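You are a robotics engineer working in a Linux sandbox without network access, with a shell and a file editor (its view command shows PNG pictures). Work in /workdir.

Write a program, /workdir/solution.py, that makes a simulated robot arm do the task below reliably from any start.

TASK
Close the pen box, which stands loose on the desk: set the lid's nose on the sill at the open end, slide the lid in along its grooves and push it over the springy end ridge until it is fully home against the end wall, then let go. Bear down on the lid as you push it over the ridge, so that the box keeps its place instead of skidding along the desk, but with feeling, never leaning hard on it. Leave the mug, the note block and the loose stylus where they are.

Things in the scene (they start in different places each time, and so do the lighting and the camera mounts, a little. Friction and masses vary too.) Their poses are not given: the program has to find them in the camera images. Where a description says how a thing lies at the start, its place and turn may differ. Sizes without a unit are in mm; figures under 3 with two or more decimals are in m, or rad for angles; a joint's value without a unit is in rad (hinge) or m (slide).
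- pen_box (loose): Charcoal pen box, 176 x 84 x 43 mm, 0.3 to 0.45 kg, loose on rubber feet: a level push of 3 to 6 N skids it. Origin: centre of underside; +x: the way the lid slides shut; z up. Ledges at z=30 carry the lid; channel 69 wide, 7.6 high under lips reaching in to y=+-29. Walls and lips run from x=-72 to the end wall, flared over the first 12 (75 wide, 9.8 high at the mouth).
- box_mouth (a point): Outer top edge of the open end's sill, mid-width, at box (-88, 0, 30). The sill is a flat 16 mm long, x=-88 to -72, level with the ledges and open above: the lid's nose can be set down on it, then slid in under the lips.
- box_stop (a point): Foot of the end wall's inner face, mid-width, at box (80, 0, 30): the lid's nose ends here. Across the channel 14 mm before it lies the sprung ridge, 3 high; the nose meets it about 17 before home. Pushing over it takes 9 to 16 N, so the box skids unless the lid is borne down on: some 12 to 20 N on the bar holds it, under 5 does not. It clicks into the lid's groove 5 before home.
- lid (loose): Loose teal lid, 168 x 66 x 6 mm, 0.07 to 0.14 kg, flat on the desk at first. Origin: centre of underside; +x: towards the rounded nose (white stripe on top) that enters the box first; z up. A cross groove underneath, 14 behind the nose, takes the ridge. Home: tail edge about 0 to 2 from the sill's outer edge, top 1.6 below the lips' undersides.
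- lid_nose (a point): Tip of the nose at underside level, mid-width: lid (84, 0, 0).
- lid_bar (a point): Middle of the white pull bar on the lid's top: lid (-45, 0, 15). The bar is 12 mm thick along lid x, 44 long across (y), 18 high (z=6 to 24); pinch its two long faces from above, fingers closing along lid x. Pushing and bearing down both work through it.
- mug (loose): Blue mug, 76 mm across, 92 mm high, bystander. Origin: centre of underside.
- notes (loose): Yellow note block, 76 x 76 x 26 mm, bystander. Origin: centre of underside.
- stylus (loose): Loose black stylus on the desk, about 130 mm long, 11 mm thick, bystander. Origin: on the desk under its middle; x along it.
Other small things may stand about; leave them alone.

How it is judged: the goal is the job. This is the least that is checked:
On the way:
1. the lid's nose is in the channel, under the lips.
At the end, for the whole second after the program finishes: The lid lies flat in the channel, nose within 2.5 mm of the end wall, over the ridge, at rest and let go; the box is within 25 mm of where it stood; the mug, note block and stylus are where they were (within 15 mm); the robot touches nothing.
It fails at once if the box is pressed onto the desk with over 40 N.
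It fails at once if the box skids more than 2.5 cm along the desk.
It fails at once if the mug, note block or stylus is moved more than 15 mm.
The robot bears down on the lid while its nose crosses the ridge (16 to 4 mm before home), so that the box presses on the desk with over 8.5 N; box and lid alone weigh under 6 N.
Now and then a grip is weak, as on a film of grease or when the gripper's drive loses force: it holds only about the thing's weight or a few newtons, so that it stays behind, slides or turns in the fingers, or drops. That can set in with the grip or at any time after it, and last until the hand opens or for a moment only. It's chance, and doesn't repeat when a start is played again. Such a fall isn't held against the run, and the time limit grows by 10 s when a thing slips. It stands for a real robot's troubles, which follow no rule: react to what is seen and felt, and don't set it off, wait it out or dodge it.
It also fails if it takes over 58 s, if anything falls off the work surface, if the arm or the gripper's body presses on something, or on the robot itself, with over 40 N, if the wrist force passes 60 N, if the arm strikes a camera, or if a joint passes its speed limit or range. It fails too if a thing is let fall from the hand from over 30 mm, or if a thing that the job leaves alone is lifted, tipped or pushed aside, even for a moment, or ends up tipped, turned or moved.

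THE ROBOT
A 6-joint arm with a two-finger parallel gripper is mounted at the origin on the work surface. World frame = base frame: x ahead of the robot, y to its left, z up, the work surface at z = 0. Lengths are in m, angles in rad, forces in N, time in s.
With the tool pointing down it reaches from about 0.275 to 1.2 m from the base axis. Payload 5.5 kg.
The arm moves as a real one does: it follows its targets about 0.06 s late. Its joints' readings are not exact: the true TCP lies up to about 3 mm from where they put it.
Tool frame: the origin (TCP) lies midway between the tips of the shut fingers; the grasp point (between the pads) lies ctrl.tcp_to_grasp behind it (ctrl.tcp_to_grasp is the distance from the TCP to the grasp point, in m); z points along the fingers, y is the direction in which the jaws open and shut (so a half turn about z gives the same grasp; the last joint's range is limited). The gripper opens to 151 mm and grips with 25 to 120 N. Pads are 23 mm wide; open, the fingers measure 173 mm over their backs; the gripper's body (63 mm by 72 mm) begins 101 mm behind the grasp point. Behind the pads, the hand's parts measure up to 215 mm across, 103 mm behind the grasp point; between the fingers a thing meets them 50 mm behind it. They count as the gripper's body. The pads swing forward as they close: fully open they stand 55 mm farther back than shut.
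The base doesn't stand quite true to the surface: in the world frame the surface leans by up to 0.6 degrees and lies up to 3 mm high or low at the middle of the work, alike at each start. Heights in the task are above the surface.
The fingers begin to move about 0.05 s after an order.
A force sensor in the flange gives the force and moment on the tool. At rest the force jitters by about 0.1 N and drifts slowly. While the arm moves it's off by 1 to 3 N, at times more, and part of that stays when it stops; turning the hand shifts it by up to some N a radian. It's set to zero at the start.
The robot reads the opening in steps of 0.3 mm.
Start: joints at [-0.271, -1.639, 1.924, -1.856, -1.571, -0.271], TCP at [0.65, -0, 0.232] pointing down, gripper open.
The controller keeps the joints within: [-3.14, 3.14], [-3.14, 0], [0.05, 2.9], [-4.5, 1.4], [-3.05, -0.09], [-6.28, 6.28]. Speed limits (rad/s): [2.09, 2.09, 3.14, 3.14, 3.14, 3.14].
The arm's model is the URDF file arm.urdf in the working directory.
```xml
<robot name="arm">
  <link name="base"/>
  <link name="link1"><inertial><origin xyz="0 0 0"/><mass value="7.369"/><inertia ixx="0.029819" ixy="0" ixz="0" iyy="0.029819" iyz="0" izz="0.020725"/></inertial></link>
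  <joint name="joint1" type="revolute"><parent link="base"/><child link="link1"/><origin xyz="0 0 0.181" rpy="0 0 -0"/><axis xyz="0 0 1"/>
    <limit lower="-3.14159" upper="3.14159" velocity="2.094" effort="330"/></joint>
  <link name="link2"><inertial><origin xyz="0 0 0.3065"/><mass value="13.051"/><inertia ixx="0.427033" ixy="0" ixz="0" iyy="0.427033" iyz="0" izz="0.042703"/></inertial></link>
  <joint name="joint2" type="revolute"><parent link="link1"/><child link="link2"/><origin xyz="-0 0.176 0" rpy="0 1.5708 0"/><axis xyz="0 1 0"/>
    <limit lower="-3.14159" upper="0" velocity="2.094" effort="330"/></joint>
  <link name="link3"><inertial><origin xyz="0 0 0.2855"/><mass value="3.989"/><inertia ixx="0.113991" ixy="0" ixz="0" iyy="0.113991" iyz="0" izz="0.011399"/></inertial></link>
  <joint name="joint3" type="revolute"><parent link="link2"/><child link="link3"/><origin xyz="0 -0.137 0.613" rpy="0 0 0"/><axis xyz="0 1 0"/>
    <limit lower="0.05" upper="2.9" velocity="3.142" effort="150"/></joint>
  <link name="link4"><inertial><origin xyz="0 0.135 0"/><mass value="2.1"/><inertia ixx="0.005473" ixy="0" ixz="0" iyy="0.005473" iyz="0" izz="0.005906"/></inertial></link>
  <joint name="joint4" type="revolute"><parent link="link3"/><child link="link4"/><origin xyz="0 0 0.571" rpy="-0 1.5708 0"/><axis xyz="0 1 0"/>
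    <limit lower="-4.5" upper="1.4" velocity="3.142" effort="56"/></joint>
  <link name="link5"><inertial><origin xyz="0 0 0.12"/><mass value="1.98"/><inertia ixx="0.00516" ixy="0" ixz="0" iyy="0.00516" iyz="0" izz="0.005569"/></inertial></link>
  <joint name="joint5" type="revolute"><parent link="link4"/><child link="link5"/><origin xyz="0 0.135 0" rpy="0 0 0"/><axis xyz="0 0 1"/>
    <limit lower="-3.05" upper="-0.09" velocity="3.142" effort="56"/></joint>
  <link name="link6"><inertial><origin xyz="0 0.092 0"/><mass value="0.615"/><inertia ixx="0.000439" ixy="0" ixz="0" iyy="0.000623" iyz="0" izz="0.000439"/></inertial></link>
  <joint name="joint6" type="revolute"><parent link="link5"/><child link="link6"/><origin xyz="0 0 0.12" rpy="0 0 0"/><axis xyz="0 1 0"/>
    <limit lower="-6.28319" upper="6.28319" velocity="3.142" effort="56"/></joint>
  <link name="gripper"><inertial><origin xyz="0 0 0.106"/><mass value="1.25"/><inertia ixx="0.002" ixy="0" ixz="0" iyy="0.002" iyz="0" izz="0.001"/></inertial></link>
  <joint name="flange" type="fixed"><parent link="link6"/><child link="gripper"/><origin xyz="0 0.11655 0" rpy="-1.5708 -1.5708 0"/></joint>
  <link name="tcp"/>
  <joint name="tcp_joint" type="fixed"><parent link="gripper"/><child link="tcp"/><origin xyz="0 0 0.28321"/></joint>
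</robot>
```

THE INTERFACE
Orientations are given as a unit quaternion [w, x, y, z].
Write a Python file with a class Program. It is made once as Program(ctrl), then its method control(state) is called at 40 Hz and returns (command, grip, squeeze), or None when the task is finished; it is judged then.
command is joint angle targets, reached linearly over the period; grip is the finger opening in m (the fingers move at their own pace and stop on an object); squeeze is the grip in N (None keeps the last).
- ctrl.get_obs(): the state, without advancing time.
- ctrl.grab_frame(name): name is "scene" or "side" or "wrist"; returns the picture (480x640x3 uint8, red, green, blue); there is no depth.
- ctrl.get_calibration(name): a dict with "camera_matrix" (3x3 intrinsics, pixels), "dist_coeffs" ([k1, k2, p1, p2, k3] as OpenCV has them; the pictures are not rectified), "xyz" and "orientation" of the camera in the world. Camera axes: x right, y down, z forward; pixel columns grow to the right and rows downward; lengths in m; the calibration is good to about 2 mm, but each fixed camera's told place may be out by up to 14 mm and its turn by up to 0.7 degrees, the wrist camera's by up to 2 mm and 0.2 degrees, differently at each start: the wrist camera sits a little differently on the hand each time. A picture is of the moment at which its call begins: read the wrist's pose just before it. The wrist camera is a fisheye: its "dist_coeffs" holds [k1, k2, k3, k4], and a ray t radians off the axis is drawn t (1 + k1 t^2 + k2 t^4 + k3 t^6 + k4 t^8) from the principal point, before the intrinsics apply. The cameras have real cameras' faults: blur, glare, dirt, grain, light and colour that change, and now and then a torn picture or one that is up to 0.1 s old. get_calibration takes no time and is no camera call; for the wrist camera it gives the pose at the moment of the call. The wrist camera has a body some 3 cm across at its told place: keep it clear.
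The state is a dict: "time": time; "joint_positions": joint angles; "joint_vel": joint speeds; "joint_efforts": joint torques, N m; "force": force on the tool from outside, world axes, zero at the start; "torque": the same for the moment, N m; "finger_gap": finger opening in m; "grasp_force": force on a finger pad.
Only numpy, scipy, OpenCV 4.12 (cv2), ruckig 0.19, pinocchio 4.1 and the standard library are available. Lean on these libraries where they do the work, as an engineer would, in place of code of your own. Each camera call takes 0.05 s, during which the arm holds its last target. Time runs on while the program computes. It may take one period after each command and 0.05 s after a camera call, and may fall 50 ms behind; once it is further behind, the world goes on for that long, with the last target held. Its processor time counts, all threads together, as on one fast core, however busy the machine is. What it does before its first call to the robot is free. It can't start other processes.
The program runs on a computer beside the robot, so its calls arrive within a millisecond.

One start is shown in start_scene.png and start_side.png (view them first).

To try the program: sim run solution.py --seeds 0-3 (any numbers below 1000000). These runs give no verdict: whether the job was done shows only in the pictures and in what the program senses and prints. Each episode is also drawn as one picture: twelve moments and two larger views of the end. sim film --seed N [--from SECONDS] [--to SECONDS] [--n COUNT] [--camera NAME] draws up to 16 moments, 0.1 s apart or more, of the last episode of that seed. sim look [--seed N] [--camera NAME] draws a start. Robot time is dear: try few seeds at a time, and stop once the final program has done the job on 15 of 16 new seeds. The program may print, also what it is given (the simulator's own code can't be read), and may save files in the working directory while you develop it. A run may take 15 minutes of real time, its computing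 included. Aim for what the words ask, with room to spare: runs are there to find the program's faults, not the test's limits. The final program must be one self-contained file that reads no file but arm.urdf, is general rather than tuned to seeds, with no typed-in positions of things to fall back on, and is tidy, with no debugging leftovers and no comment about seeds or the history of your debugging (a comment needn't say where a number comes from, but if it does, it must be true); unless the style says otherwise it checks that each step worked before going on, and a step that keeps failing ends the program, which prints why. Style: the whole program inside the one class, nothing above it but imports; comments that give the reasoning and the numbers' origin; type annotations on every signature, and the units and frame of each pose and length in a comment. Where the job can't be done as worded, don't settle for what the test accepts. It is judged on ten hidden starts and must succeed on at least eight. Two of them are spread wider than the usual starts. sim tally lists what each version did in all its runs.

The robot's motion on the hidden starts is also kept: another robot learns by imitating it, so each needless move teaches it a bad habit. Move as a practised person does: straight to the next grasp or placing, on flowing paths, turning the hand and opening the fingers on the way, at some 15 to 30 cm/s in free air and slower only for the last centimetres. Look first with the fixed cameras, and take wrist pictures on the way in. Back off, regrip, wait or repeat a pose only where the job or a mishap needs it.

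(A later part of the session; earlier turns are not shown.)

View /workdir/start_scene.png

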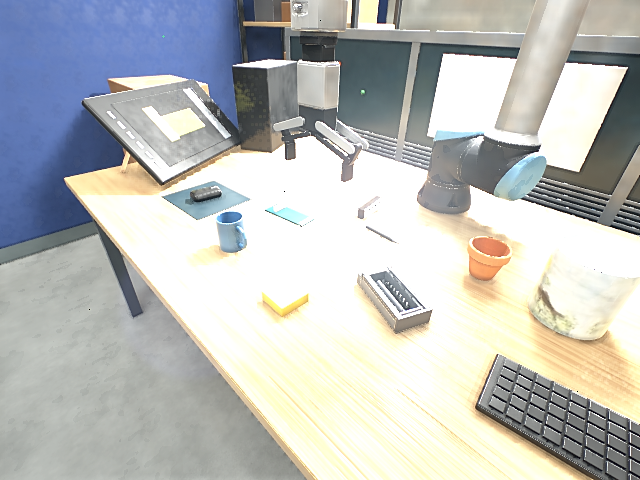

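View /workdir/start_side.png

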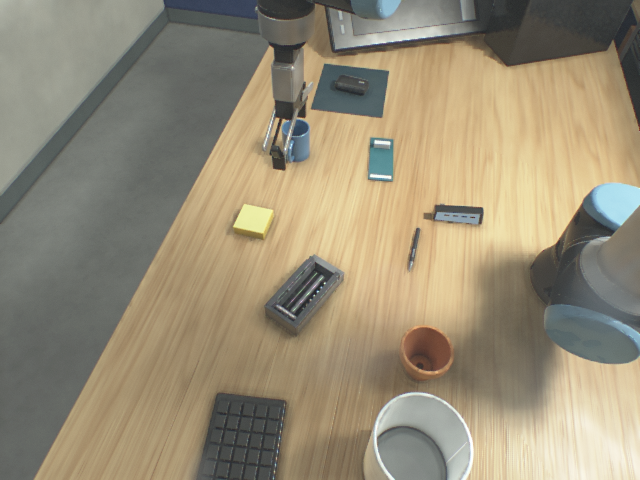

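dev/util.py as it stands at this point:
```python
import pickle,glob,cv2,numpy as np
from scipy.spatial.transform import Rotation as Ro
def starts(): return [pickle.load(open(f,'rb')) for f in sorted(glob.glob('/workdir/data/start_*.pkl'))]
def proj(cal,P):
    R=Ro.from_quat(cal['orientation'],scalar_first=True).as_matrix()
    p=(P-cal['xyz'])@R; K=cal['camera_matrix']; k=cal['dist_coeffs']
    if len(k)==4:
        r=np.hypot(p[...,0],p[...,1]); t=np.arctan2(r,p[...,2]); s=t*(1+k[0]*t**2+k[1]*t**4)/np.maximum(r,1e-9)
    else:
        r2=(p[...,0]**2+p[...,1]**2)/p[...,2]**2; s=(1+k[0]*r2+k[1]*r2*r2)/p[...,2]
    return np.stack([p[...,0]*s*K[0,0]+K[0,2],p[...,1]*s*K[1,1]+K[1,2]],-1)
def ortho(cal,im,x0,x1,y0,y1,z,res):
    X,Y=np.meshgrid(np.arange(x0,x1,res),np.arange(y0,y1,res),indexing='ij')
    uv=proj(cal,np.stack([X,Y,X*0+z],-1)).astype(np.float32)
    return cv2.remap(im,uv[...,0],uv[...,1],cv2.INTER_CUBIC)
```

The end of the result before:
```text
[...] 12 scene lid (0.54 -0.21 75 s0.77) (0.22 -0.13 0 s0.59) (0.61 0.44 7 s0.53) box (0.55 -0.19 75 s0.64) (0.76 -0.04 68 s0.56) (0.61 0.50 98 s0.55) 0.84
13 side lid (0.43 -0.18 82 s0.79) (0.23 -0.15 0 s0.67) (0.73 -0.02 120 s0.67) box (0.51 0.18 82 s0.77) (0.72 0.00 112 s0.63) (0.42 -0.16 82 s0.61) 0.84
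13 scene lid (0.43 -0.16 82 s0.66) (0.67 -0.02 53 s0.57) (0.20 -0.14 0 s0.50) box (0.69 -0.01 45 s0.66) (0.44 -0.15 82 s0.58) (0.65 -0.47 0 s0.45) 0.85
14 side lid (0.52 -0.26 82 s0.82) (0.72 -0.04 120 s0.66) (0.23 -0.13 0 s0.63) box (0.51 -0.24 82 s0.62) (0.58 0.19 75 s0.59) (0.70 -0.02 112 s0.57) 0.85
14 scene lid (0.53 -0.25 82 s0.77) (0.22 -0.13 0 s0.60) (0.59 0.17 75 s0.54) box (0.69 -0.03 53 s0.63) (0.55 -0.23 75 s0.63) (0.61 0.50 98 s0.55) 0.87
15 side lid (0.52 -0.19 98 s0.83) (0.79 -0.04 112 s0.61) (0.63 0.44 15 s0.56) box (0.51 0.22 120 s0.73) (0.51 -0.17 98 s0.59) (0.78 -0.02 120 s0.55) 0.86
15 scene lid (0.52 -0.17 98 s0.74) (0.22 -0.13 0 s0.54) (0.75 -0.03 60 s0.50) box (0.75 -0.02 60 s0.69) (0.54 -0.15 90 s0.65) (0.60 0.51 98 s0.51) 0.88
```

```bash
cd /workdir/dev; (sed -n '1,2p;4,$p' util.py; sed -n '2,/^if __name/p' coarse.py | head -n -1; cat <<'E'
import pinocchio as pin
class Program:
    def __init__(s,c):
        s.c=c; s.m=pin.buildModelFromUrdf('arm.urdf'); s.d=s.m.createData(); s.f=s.m.getFrameId('tcp'); s.g=s.run(); s.grip=.15; s.log=[]; s.pics=[]
    def fk(s,q):
        pin.framesForwardKinematics(s.m,s.d,q); return s.d.oMf[s.f].copy()
    def ik(s,p):
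        a=p[3]; y=np.array([np.cos(a),np.sin(a),0])*s.sg; z=np.array([0,0,-1.]); R=np.c_[np.cross(y,z),y,z]
        q=s.q.copy()
        for _ in range(4):
            T=s.fk(q); e=np.r_[p[:3]-T.translation,pin.log3(R@T.rotation.T)]
            q+=np.linalg.solve(pin.computeFrameJacobian(s.m,s.d,q,s.f,pin.LOCAL_WORLD_ALIGNED),e)
        return q
    def control(s,st):
        s.st=st
        if not hasattr(s,'q'):
            s.q=st['joint_positions'].copy(); T=s.fk(s.q); print(T); s.sg=np.sign(T.rotation[1,1]); s.p=np.r_[T.translation,np.pi/2]
        try: next(s.g)
        except StopIteration:
            pickle.dump((s.log,s.pics),open('data/ex_%d.pkl'%time.time_ns(),'wb')); return None
        s.q=s.ik(s.p); s.log.append(np.r_[st['time'],s.p,s.fk(st['joint_positions']).translation,st['force'],st['torque'],st['finger_gap'],st['grasp_force']])
        return s.q,s.grip,60
    def mv(s,p,T):
        p0=s.p.copy(); n=int(T*40)
        for i in range(1,n+1):
            u=i/n; s.p=p0+(np.array(p)-p0)*(10*u**3-15*u**4+6*u**5); yield
    def wait(s,n):
        for _ in range(n): yield
    def pic(s):
        cal=s.c.get_calibration('wrist'); im=s.c.grab_frame('wrist'); s.pics.append((cal,im,s.fk(s.st['joint_positions']).homogeneous)); return cal,im
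    def touch(s,v,F):
        f0=s.st['force'][2]
        for _ in range(100):
            if s.st['force'][2]-f0>F: break
            s.p[2]-=v/40; yield
    def run(s):
        cal=s.c.get_calibration('side'); im=s.c.grab_frame('side')
        l=search(cal,im,'lid')[0]; b=search(cal,im,'box')[0]
        s.grip=.04
        bar=lambda l:np.array([l[0]-.045*np.cos(l[2]),l[1]-.045*np.sin(l[2])])
        yield from s.mv([*bar(l),.13,l[2]],1.6); yield from s.wait(6)
        cal,im=s.pic()
        o,L=feats(cal,im,.006)
        global RES,X0,X1,Y0,Y1
        X0,X1,Y0,Y1=l[0]-.2,l[0]+.2,l[1]-.2,l[1]+.2
        l2=search(cal,im,'lid')[0]; print(l,l2,b); l=l2 if np.hypot(l[0]-l2[0],l[1]-l2[1])<.03 else l
        yield from s.mv([*bar(l),.04,l[2]],1.); yield from s.wait(6); s.pic()
        yield from s.mv([*bar(l),.016,l[2]],.6); yield from s.wait(6)
        yield from s.touch(.015,3); yield from s.wait(10)
        yield from s.mv(s.p+[0,0,.003,0],.3)
        s.grip=0; yield from s.wait(30); s.pic()
        yield from s.mv(s.p+[0,0,.07,0],.8); yield from s.wait(6); s.pic()
        g=[b[0]-.205*np.cos(b[2]),b[1]-.205*np.sin(b[2]),.07,b[2]]
        yield from s.mv(g,1.4); yield from s.wait(6); s.pic()
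        g=[b[0]-.235*np.cos(b[2]),b[1]-.235*np.sin(b[2]),.04,b[2]]
        yield from s.mv(g,.6); yield from s.wait(6); s.pic()
        yield from s.mv(s.p-[0,0,.02,0],.6); yield from s.wait(6)
        yield from s.touch(.015,8); yield from s.wait(20)
E
) > ex.py; cd ..; sim run dev/ex.py --seeds 0-2
```

```text
seed 0: ran (13.32 s, 0.32 s of it while the program computed)
  peaks (forces smoothed over 0.04 s; joint_speed as a share of its limit): {'wrist_N': 20.56, 'joint_speed': 0.35}
  printed:
      R =
               1   4.6338e-05 -4.90359e-05
     4.63383e-05           -1  6.24171e-06
    -4.90356e-05 -6.24398e-06           -1
      p =     0.649983 -1.68138e-05     0.231984
    
    (np.float64(0.615), np.float64(-0.11499999999999999), np.float64(1.9634954084936207), np.float32(0.7803474)) (np.float64(0.62), np.float64(-0.135), np.float64(1.9634954084936207), np.float32(0.72176635)) (np.float64(0.56), np.float64(0.19000000000000006), np.float64(1.3089969389957472), np.float32(0.6965566))
seed 1: ran (13.59 s, 0.64 s of it while the program computed)
  peaks (forces smoothed over 0.04 s; joint_speed as a share of its limit): {'wrist_N': 23.54, 'joint_speed': 0.41}
  printed:
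      R =
               1 -6.56809e-06  -9.4435e-07
    -6.56809e-06           -1  2.30786e-06
    -9.44365e-07 -2.30785e-06           -1
      p =     0.650022 -2.96924e-06     0.231999
    
    (np.float64(0.51), np.float64(-0.27499999999999997), np.float64(1.3089969389957472), np.float32(0.7783118)) (np.float64(0.515), np.float64(-0.27499999999999997), np.float64(1.3089969389957472), np.float32(0.7919785)) (np.float64(0.5900000000000001), np.float64(0.2300000000000001), np.float64(1.7016960206944713), np.float32(0.7354977))
seed 2: ran (13.54 s, 0.57 s of it while the program computed)
  peaks (forces smoothed over 0.04 s; joint_speed as a share of its limit): {'wrist_N': 24.66, 'joint_speed': 0.24}
  printed:
      R =
               1    1.092e-05 -5.92548e-05
      1.0919e-05           -1 -1.78095e-05
     -5.9255e-05  1.78089e-05           -1
      p =    0.649996 1.78845e-05    0.231982
    
    (np.float64(0.55), np.float64(-0.16999999999999998), np.float64(1.1780972450961724), np.float32(0.8373137)) (np.float64(0.53), np.float64(-0.19), np.float64(1.1780972450961724), np.float32(0.7595494)) (np.float64(0.48500000000000004), np.float64(0.14), np.float64(1.4398966328953218), np.float32(0.7293925))
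seed 0 drawn, picture: /workdir/pics/film_19_0.png
seed 1 drawn, picture: /workdir/pics/film_19_1.png
seed 2 drawn, picture: /workdir/pics/film_19_2.png
3 run
```

```bash
cd /workdir/dev; cat > c.py <<'E'
from util import *
np.set_printoptions(precision=2,suppress=True,linewidth=200)
E=[pickle.load(open(f,'rb')) for f in sorted(glob.glob('../data/ex_*.pkl'))]
cv2.imwrite('o.png',np.vstack([np.hstack([p[i][1][60:400] for i in (1,3,5)]) for l,p in E]+[np.hstack([p[4][1][60:400] for l,p in E])])[...,::-1])
L=np.array(E[0][0])
for r in L[list(range(0,135,6))+list(range(135,220,2))+list(range(220,len(L)-50,8))+list(range(len(L)-50,len(L)))]: print('%.2f'%r[0],r[3]*1e3//.01/100,r[7]*1e3//.01/100,r[8:11],r[11:14],'%.1f %.0f'%(r[14]*1e3,r[15]))
for l,p in E:
    cal,im,T=p[3]; C=np.eye(4); C[:3,:3]=Ro.from_quat(cal['orientation'],scalar_first=True).as_matrix(); C[:3,3]=cal['xyz']; print((np.linalg.inv(T)@C*1000)[:3])
E
python3 c.py
```

View /workdir/dev/o.png

View /workdir/pics/film_19_0.png

```text
0.00 231.97 231.98 [0. 0. 0.] [-0.  0.  0.] 150.9 0
0.77 230.85 231.75 [ 0.29 -0.04 -0.06] [ 0.09 -0.04  0.  ] 140.6 0
0.92 225.82 228.88 [ 0.69 -0.09  0.28] [ 0.15 -0.08  0.  ] 118.7 0
1.07 215.76 221.24 [0.61 0.01 1.28] [ 0.14 -0.1  -0.  ] 89.5 0
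1.22 201.24 208.71 [-0.51 -0.47  0.44] [ 0.11 -0.07  0.01] 64.5 0
1.37 183.97 192.44 [-0.2  -0.74 -1.87] [ 0.04 -0.03  0.  ] 41.2 0
1.52 166.29 174.57 [ 1.46  0.28 -1.12] [-0.04  0.02  0.  ] 40.1 0
1.67 150.62 157.63 [-1.62 -0.49 -1.07] [-0.11  0.05 -0.01] 40.1 0
1.82 138.94 143.78 [ 0.19 -0.26 -1.58] [-0.14  0.07 -0.  ] 40.1 0
1.97 132.27 134.65 [-0.44 -0.6  -0.12] [-0.16  0.09  0.  ] 40.1 0
2.12 130.09 130.52 [-0.74 -0.85 -0.73] [-0.11  0.06 -0.01] 40.1 0
2.27 129.99 129.88 [-0.35 -0.64  0.36] [-0.01 -0.   -0.  ] 40.1 0
2.47 129.66 130.0 [-0.41 -0.44  0.26] [ 0.01  0.   -0.01] 40.1 0
2.62 122.89 127.55 [-0.12 -0.17  1.3 ] [ 0.03 -0.04 -0.  ] 40.1 0
2.77 105.23 115.02 [0.04 0.71 0.07] [ 0.03 -0.05  0.  ] 40.1 0
2.92 80.78 92.87 [-0.31  0.18  0.28] [ 0.01 -0.01  0.01] 40.1 0
3.07 57.79 67.93 [-0.74 -0.54 -0.26] [-0.03  0.01  0.  ] 40.1 0
3.22 43.64 48.77 [-0.46 -1.96 -0.93] [-0.04  0.02  0.  ] 40.1 0
3.37 40.01 40.39 [-0.02 -0.75 -0.3 ] [-0.03  0.03  0.01] 40.1 0
3.52 40.0 39.9 [ 0.66 -0.45  0.42] [ 0.   -0.    0.01] 40.1 0
3.72 38.45 39.79 [-0.06 -1.06  0.94] [0.   0.01 0.01] 40.1 0
3.87 29.86 34.84 [-0.21 -0.83  1.67] [-0.01 -0.01  0.  ] 40.1 0
4.02 19.65 24.14 [-0.09 -0.63 -0.93] [ 0.01 -0.01  0.  ] 40.1 0
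4.09 16.85 19.38 [ 0.49 -1.1  -0.26] [-0. -0. -0.] 40.1 0
4.14 16.12 17.3 [-0.71 -0.89 -0.17] [-0.  0.  0.] 40.1 0
4.19 15.99 16.12 [-0.61 -0.52  0.16] [ 0.  0. -0.] 40.1 0
4.24 15.99 15.82 [-0.56 -0.71  0.2 ] [-0. -0. -0.] 40.1 0
4.29 15.99 15.86 [-0.24 -0.42  0.33] [-0. -0. -0.] 40.1 0
4.34 15.99 15.89 [ 0.02 -0.6   0.53] [-0.01 -0.    0.  ] 40.1 0
4.39 15.24 15.91 [-0.41 -0.68  0.9 ] [0.   0.03 0.  ] 40.1 0
4.44 14.49 15.6 [-0.02 -0.43  0.76] [-0.02 -0.01  0.01] 40.1 0
4.49 13.74 14.92 [-0.22  0.16  0.82] [0.   0.01 0.  ] 40.1 0
4.54 12.99 14.11 [-0.44 -0.76  0.8 ] [-0.01  0.01  0.  ] 40.1 0
4.59 12.24 13.33 [-0.25 -0.3   0.68] [-0.01  0.01 -0.  ] 40.1 0
4.64 11.49 12.52 [ 0.03 -0.56  1.05] [-0. -0.  0.] 40.1 0
4.69 10.74 11.79 [ 0.02 -0.82  1.12] [-0.  0. -0.] 40.1 0
4.74 9.99 11.06 [ 0.15 -0.69  0.5 ] [0.   0.   0.01] 40.1 0
4.79 9.24 10.33 [ 0.37 -0.29  0.32] [0.01 0.01 0.01] 40.1 0
4.84 8.49 9.54 [0.27 0.02 0.3 ] [-0.  0.  0.] 40.1 0
4.89 7.74 8.81 [ 0.22 -1.08  0.36] [0.   0.   0.01] 40.1 0
4.94 6.99 8.08 [ 0.09 -0.82  0.4 ] [-0.    0.01  0.01] 40.1 0
4.99 6.24 7.3 [-0.31 -0.65 -0.17] [-0.01 -0.    0.  ] 40.1 0
5.04 5.49 6.55 [-0.6  -0.47 -0.14] [0. 0. 0.] 40.1 0
5.09 4.74 5.83 [ 0.12 -0.68 -0.15] [ 0.01 -0.    0.  ] 40.1 0
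5.14 3.99 5.06 [-0.26 -0.87  0.47] [0. 0. 0.] 40.1 0
5.19 3.24 4.31 [ 0.14 -0.71 -0.  ] [-0. -0.  0.] 40.1 0
5.24 2.87 3.61 [-6.59  2.58 17.67] [ 0.9   2.66 -0.18] 40.1 9
5.29 2.87 3.48 [-8.2   6.77 27.04] [ 2.26  3.4  -0.24] 40.1 13
5.34 2.87 3.54 [-7.2   5.15 21.72] [ 1.82  2.85 -0.19] 40.1 11
5.39 2.87 3.56 [-6.7   4.73 20.37] [ 1.71  2.7  -0.18] 40.1 10
5.44 2.87 3.58 [-6.42  4.75 19.91] [ 1.61  2.56 -0.18] 40.1 10
5.49 2.89 3.58 [-6.13  4.71 19.62] [ 1.59  2.54 -0.17] 40.1 10
5.54 3.18 3.59 [-6.36  4.39 19.07] [ 1.56  2.44 -0.17] 40.1 9
5.59 3.91 3.65 [-2.91  2.53 10.51] [ 0.9   1.   -0.07] 40.1 5
5.64 4.83 3.92 [-0.37 -0.19  0.07] [ 0.01  0.02 -0.  ] 40.1 0
5.69 5.56 4.51 [-0.22 -0.35  0.02] [ 0.02  0.02 -0.  ] 40.1 0
5.74 5.85 5.26 [-0.03 -0.78  0.61] [0.01 0.   0.  ] 40.1 0
5.79 5.87 5.81 [-0.26 -0.58  0.38] [-0.01 -0.    0.  ] 40.1 0
5.84 5.87 5.95 [-0.23 -0.73  0.58] [ 0.01 -0.    0.  ] 40.1 0
5.89 5.87 5.93 [-0.36 -0.86  0.45] [-0.   -0.01 -0.  ] 33.6 0
5.94 5.87 5.9 [-0.56 -0.47  0.34] [-0.   -0.   -0.01] 25.7 0
5.99 5.87 5.85 [1.02 2.6  1.64] [ 1.18 -0.57 -0.03] 17.8 2
6.04 5.87 6.16 [-12.41   9.52  34.12] [3.69 4.46 0.  ] 10.3 39
6.09 5.87 6.7 [-3.46  4.15 15.52] [1.68 1.14 0.09] 7.9 63
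6.14 5.87 6.66 [-3.51  4.   17.01] [1.64 1.16 0.1 ] 7.9 63
6.19 5.87 6.68 [-3.48  4.05 17.17] [1.63 1.14 0.1 ] 7.9 63
6.22 5.87 6.7 [-3.18  3.72 16.89] [1.62 1.14 0.1 ] 7.9 63
6.42 5.87 6.66 [-3.09  3.79 16.87] [1.62 1.13 0.1 ] 7.9 63
6.67 6.99 6.71 [-0.48  1.75 10.19] [0.86 0.01 0.1 ] 7.9 62
6.87 25.13 15.71 [ 0.21 -0.31 -1.78] [-0.04  0.03 -0.  ] 7.5 62
7.07 56.61 45.39 [-0.65 -0.38 -1.57] [-0.02  0.03  0.  ] 7.5 62
7.27 74.75 71.2 [-0.57 -1.13  0.69] [-0.03  0.03 -0.  ] 7.5 62
7.47 75.87 75.97 [-0.3  -0.21 -1.69] [-0.03  0.02 -0.01] 7.5 62
7.72 75.81 75.8 [-0.04 -0.86 -2.11] [-0.12 -0.01  0.  ] 7.5 62
7.92 75.26 75.5 [-0.14 -2.43 -1.16] [-0.22 -0.03  0.01] 7.5 62
8.12 74.08 74.49 [ 0.76 -1.27  0.17] [-0.18 -0.03 -0.01] 7.5 62
8.32 72.54 72.98 [ 0.02 -0.63 -1.3 ] [-0.05  0.02  0.01] 7.5 62
8.52 71.13 71.46 [-0.42 -0.94 -0.96] [0.08 0.06 0.  ] 7.5 62
8.72 70.25 70.35 [ 0.17  0.09 -2.6 ] [0.15 0.08 0.  ] 7.5 62
8.92 70.0 69.89 [-0.04 -0.17 -1.66] [0.09 0.05 0.02] 7.5 62
9.12 69.99 69.94 [ 0.33 -0.36 -1.05] [-0.05  0.01  0.01] 7.5 62
9.37 63.7 67.82 [ 0.19  1.16 -0.24] [ 0.13 -0.02 -0.  ] 7.5 62
9.57 46.29 52.35 [ 0.93 -0.75 -1.5 ] [-0.1   0.   -0.01] 7.5 62
9.77 39.99 40.22 [-0.01 -0.99 -2.1 ] [-0.2   0.03 -0.  ] 7.5 62
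10.02 39.89 39.88 [-0.21 -0.29 -1.63] [-0.04  0.01  0.  ] 7.5 62
10.22 33.06 36.72 [-0.06 -0.6  -0.51] [-0.06  0.01 -0.  ] 7.5 62
10.42 22.07 25.19 [-0.47 -0.55 -1.08] [-0.05  0.01 -0.  ] 7.5 62
10.62 19.99 19.77 [-0.2  -0.64 -1.37] [-0.05  0.01 -0.  ] 7.5 62
10.82 18.49 19.53 [ 0.24 -0.93 -0.75] [-0.06 -0.01 -0.  ] 7.5 62
10.99 15.87 16.86 [ 0.56 -0.96 -1.2 ] [-0.05  0.02  0.  ] 7.5 62
11.02 15.49 16.48 [-0.18 -0.91 -1.03] [-0.05  0.01  0.01] 7.5 62
11.04 15.12 16.11 [ 0.07 -0.6  -0.97] [-0.04  0.01  0.  ] 7.5 62
11.07 14.74 15.73 [-0.33 -0.88 -0.85] [-0.05  0.01  0.01] 7.5 62
11.09 14.37 15.35 [-0.08 -0.52 -0.96] [-0.05  0.01  0.01] 7.5 62
11.12 13.99 14.96 [-0.42 -0.32 -0.84] [-0.05  0.02  0.  ] 7.5 62
11.14 13.62 14.61 [ 0.02 -0.41 -1.3 ] [-0.05  0.01  0.  ] 7.5 62
11.17 13.24 14.24 [-0.19 -0.23 -0.94] [-0.05  0.02  0.01] 7.5 62
11.19 12.87 13.89 [-0.01 -0.61 -0.67] [-0.05  0.02 -0.  ] 7.5 62
11.22 12.49 13.46 [-0.1  -0.1  -0.68] [-0.06  0.01 -0.  ] 7.5 62
11.24 12.12 13.12 [-0.22 -0.64 -0.63] [-0.05  0.01 -0.  ] 7.5 62
11.27 11.74 12.74 [ 0.08 -0.44 -0.94] [-0.05  0.01  0.  ] 7.5 62
11.29 11.37 12.33 [-0.17 -0.12 -0.49] [-0.05  0.01  0.  ] 7.5 62
11.32 10.99 11.99 [-0.26 -0.43 -0.51] [-0.06  0.01 -0.  ] 7.5 62
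11.34 10.62 11.56 [-0.25 -0.57 -1.15] [-0.06  0.01  0.  ] 7.5 62
11.37 10.24 11.22 [-0.1  -0.89 -0.97] [-0.06  0.01 -0.  ] 7.5 62
11.39 9.87 10.84 [-0.53 -0.89 -0.91] [-0.05  0.02 -0.  ] 7.5 62
11.42 9.49 10.45 [ 0.24 -0.33 -0.66] [-0.05  0.01 -0.  ] 7.5 62
11.44 9.12 10.11 [-0.24 -0.88 -0.93] [-0.05  0.01 -0.  ] 7.5 62
11.47 8.74 9.71 [-0.17 -0.68 -1.04] [-0.05  0.01 -0.  ] 7.5 62
11.49 8.37 9.35 [-0.38 -0.76 -1.23] [-0.05  0.01 -0.  ] 7.5 62
11.52 7.99 8.97 [ 0.18 -0.69 -1.34] [-0.06  0.01 -0.01] 7.5 62
11.54 7.62 8.59 [-0.04 -0.86 -0.93] [-0.06  0.01  0.  ] 7.5 62
11.57 7.24 8.23 [-0.31 -0.71 -1.42] [-0.05  0.01 -0.01] 7.5 62
11.59 6.87 7.86 [ 0.08 -0.28 -1.5 ] [-0.05  0.01  0.  ] 7.5 62
11.62 6.49 7.45 [ 0.05 -0.07 -1.52] [-0.05  0.01 -0.01] 7.5 62
11.64 6.12 7.1 [-0.19 -0.01 -1.45] [-0.05  0.01 -0.  ] 7.5 62
11.67 5.74 6.73 [ 0.02 -0.49 -1.41] [-0.04  0.01  0.  ] 7.5 62
11.69 5.37 6.35 [-0.11 -0.82 -1.22] [-0.04  0.01 -0.  ] 7.5 62
11.72 4.99 5.97 [ 0.35 -0.4  -0.84] [-0.05  0.01  0.01] 7.5 62
11.74 4.99 5.58 [-6.87  2.93 22.4 ] [1.11 2.56 0.01] 7.5 66
11.77 4.99 5.49 [-9.81  5.88 30.84] [2.31 3.89 0.13] 7.5 68
11.79 4.99 5.49 [-5.33  3.71 21.97] [1.56 2.29 0.15] 7.5 66
11.82 4.99 5.54 [-3.6   2.18 17.35] [1.08 1.64 0.14] 7.5 65
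11.84 4.99 5.55 [-3.45  2.28 15.83] [1.01 1.56 0.13] 7.5 65
11.87 4.99 5.56 [-2.98  2.27 15.24] [0.94 1.44 0.13] 7.5 65
11.89 4.99 5.57 [-2.97  1.82 14.43] [0.88 1.34 0.13] 7.5 65
11.92 4.99 5.58 [-3.11  2.03 14.57] [0.85 1.28 0.14] 7.5 65
11.94 4.99 5.6 [-2.75  1.65 14.15] [0.84 1.26 0.13] 7.5 65
11.97 4.99 5.59 [-2.83  1.82 14.2 ] [0.83 1.25 0.13] 7.5 65
11.99 4.99 5.56 [-2.84  1.7  14.13] [0.82 1.25 0.13] 7.5 65
12.02 4.99 5.58 [-2.72  1.8  13.92] [0.82 1.24 0.13] 7.5 65
12.04 4.99 5.6 [-2.83  1.46 13.94] [0.81 1.23 0.13] 7.5 65
12.07 4.99 5.59 [-2.7  1.6 13.9] [0.82 1.22 0.13] 7.5 65
12.09 4.99 5.6 [-2.59  1.69 14.12] [0.82 1.22 0.13] 7.5 65
12.12 4.99 5.58 [-2.54  1.85 14.03] [0.81 1.22 0.13] 7.5 65
12.14 4.99 5.55 [-2.63  1.8  13.94] [0.82 1.23 0.14] 7.5 65
12.17 4.99 5.57 [-2.69  2.11 13.9 ] [0.82 1.22 0.13] 7.5 65
12.19 4.99 5.56 [-2.9   2.05 14.05] [0.82 1.23 0.13] 7.5 65
12.22 4.99 5.53 [-2.58  1.75 14.29] [0.82 1.23 0.14] 7.5 65
[[   1.23 -932.57 -360.97   97.98]
 [1000.      0.98    0.87    4.59]
 [  -0.46 -360.97  932.58 -222.33]]
[[   1.27 -932.52 -361.1    97.96]
 [1000.      1.05    0.8     4.57]
 [  -0.37 -361.11  932.52 -222.26]]
[[   1.17 -932.58 -360.97   97.99]
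 [1000.      0.91    0.89    4.64]
 [  -0.5  -360.97  932.58 -222.34]]
```

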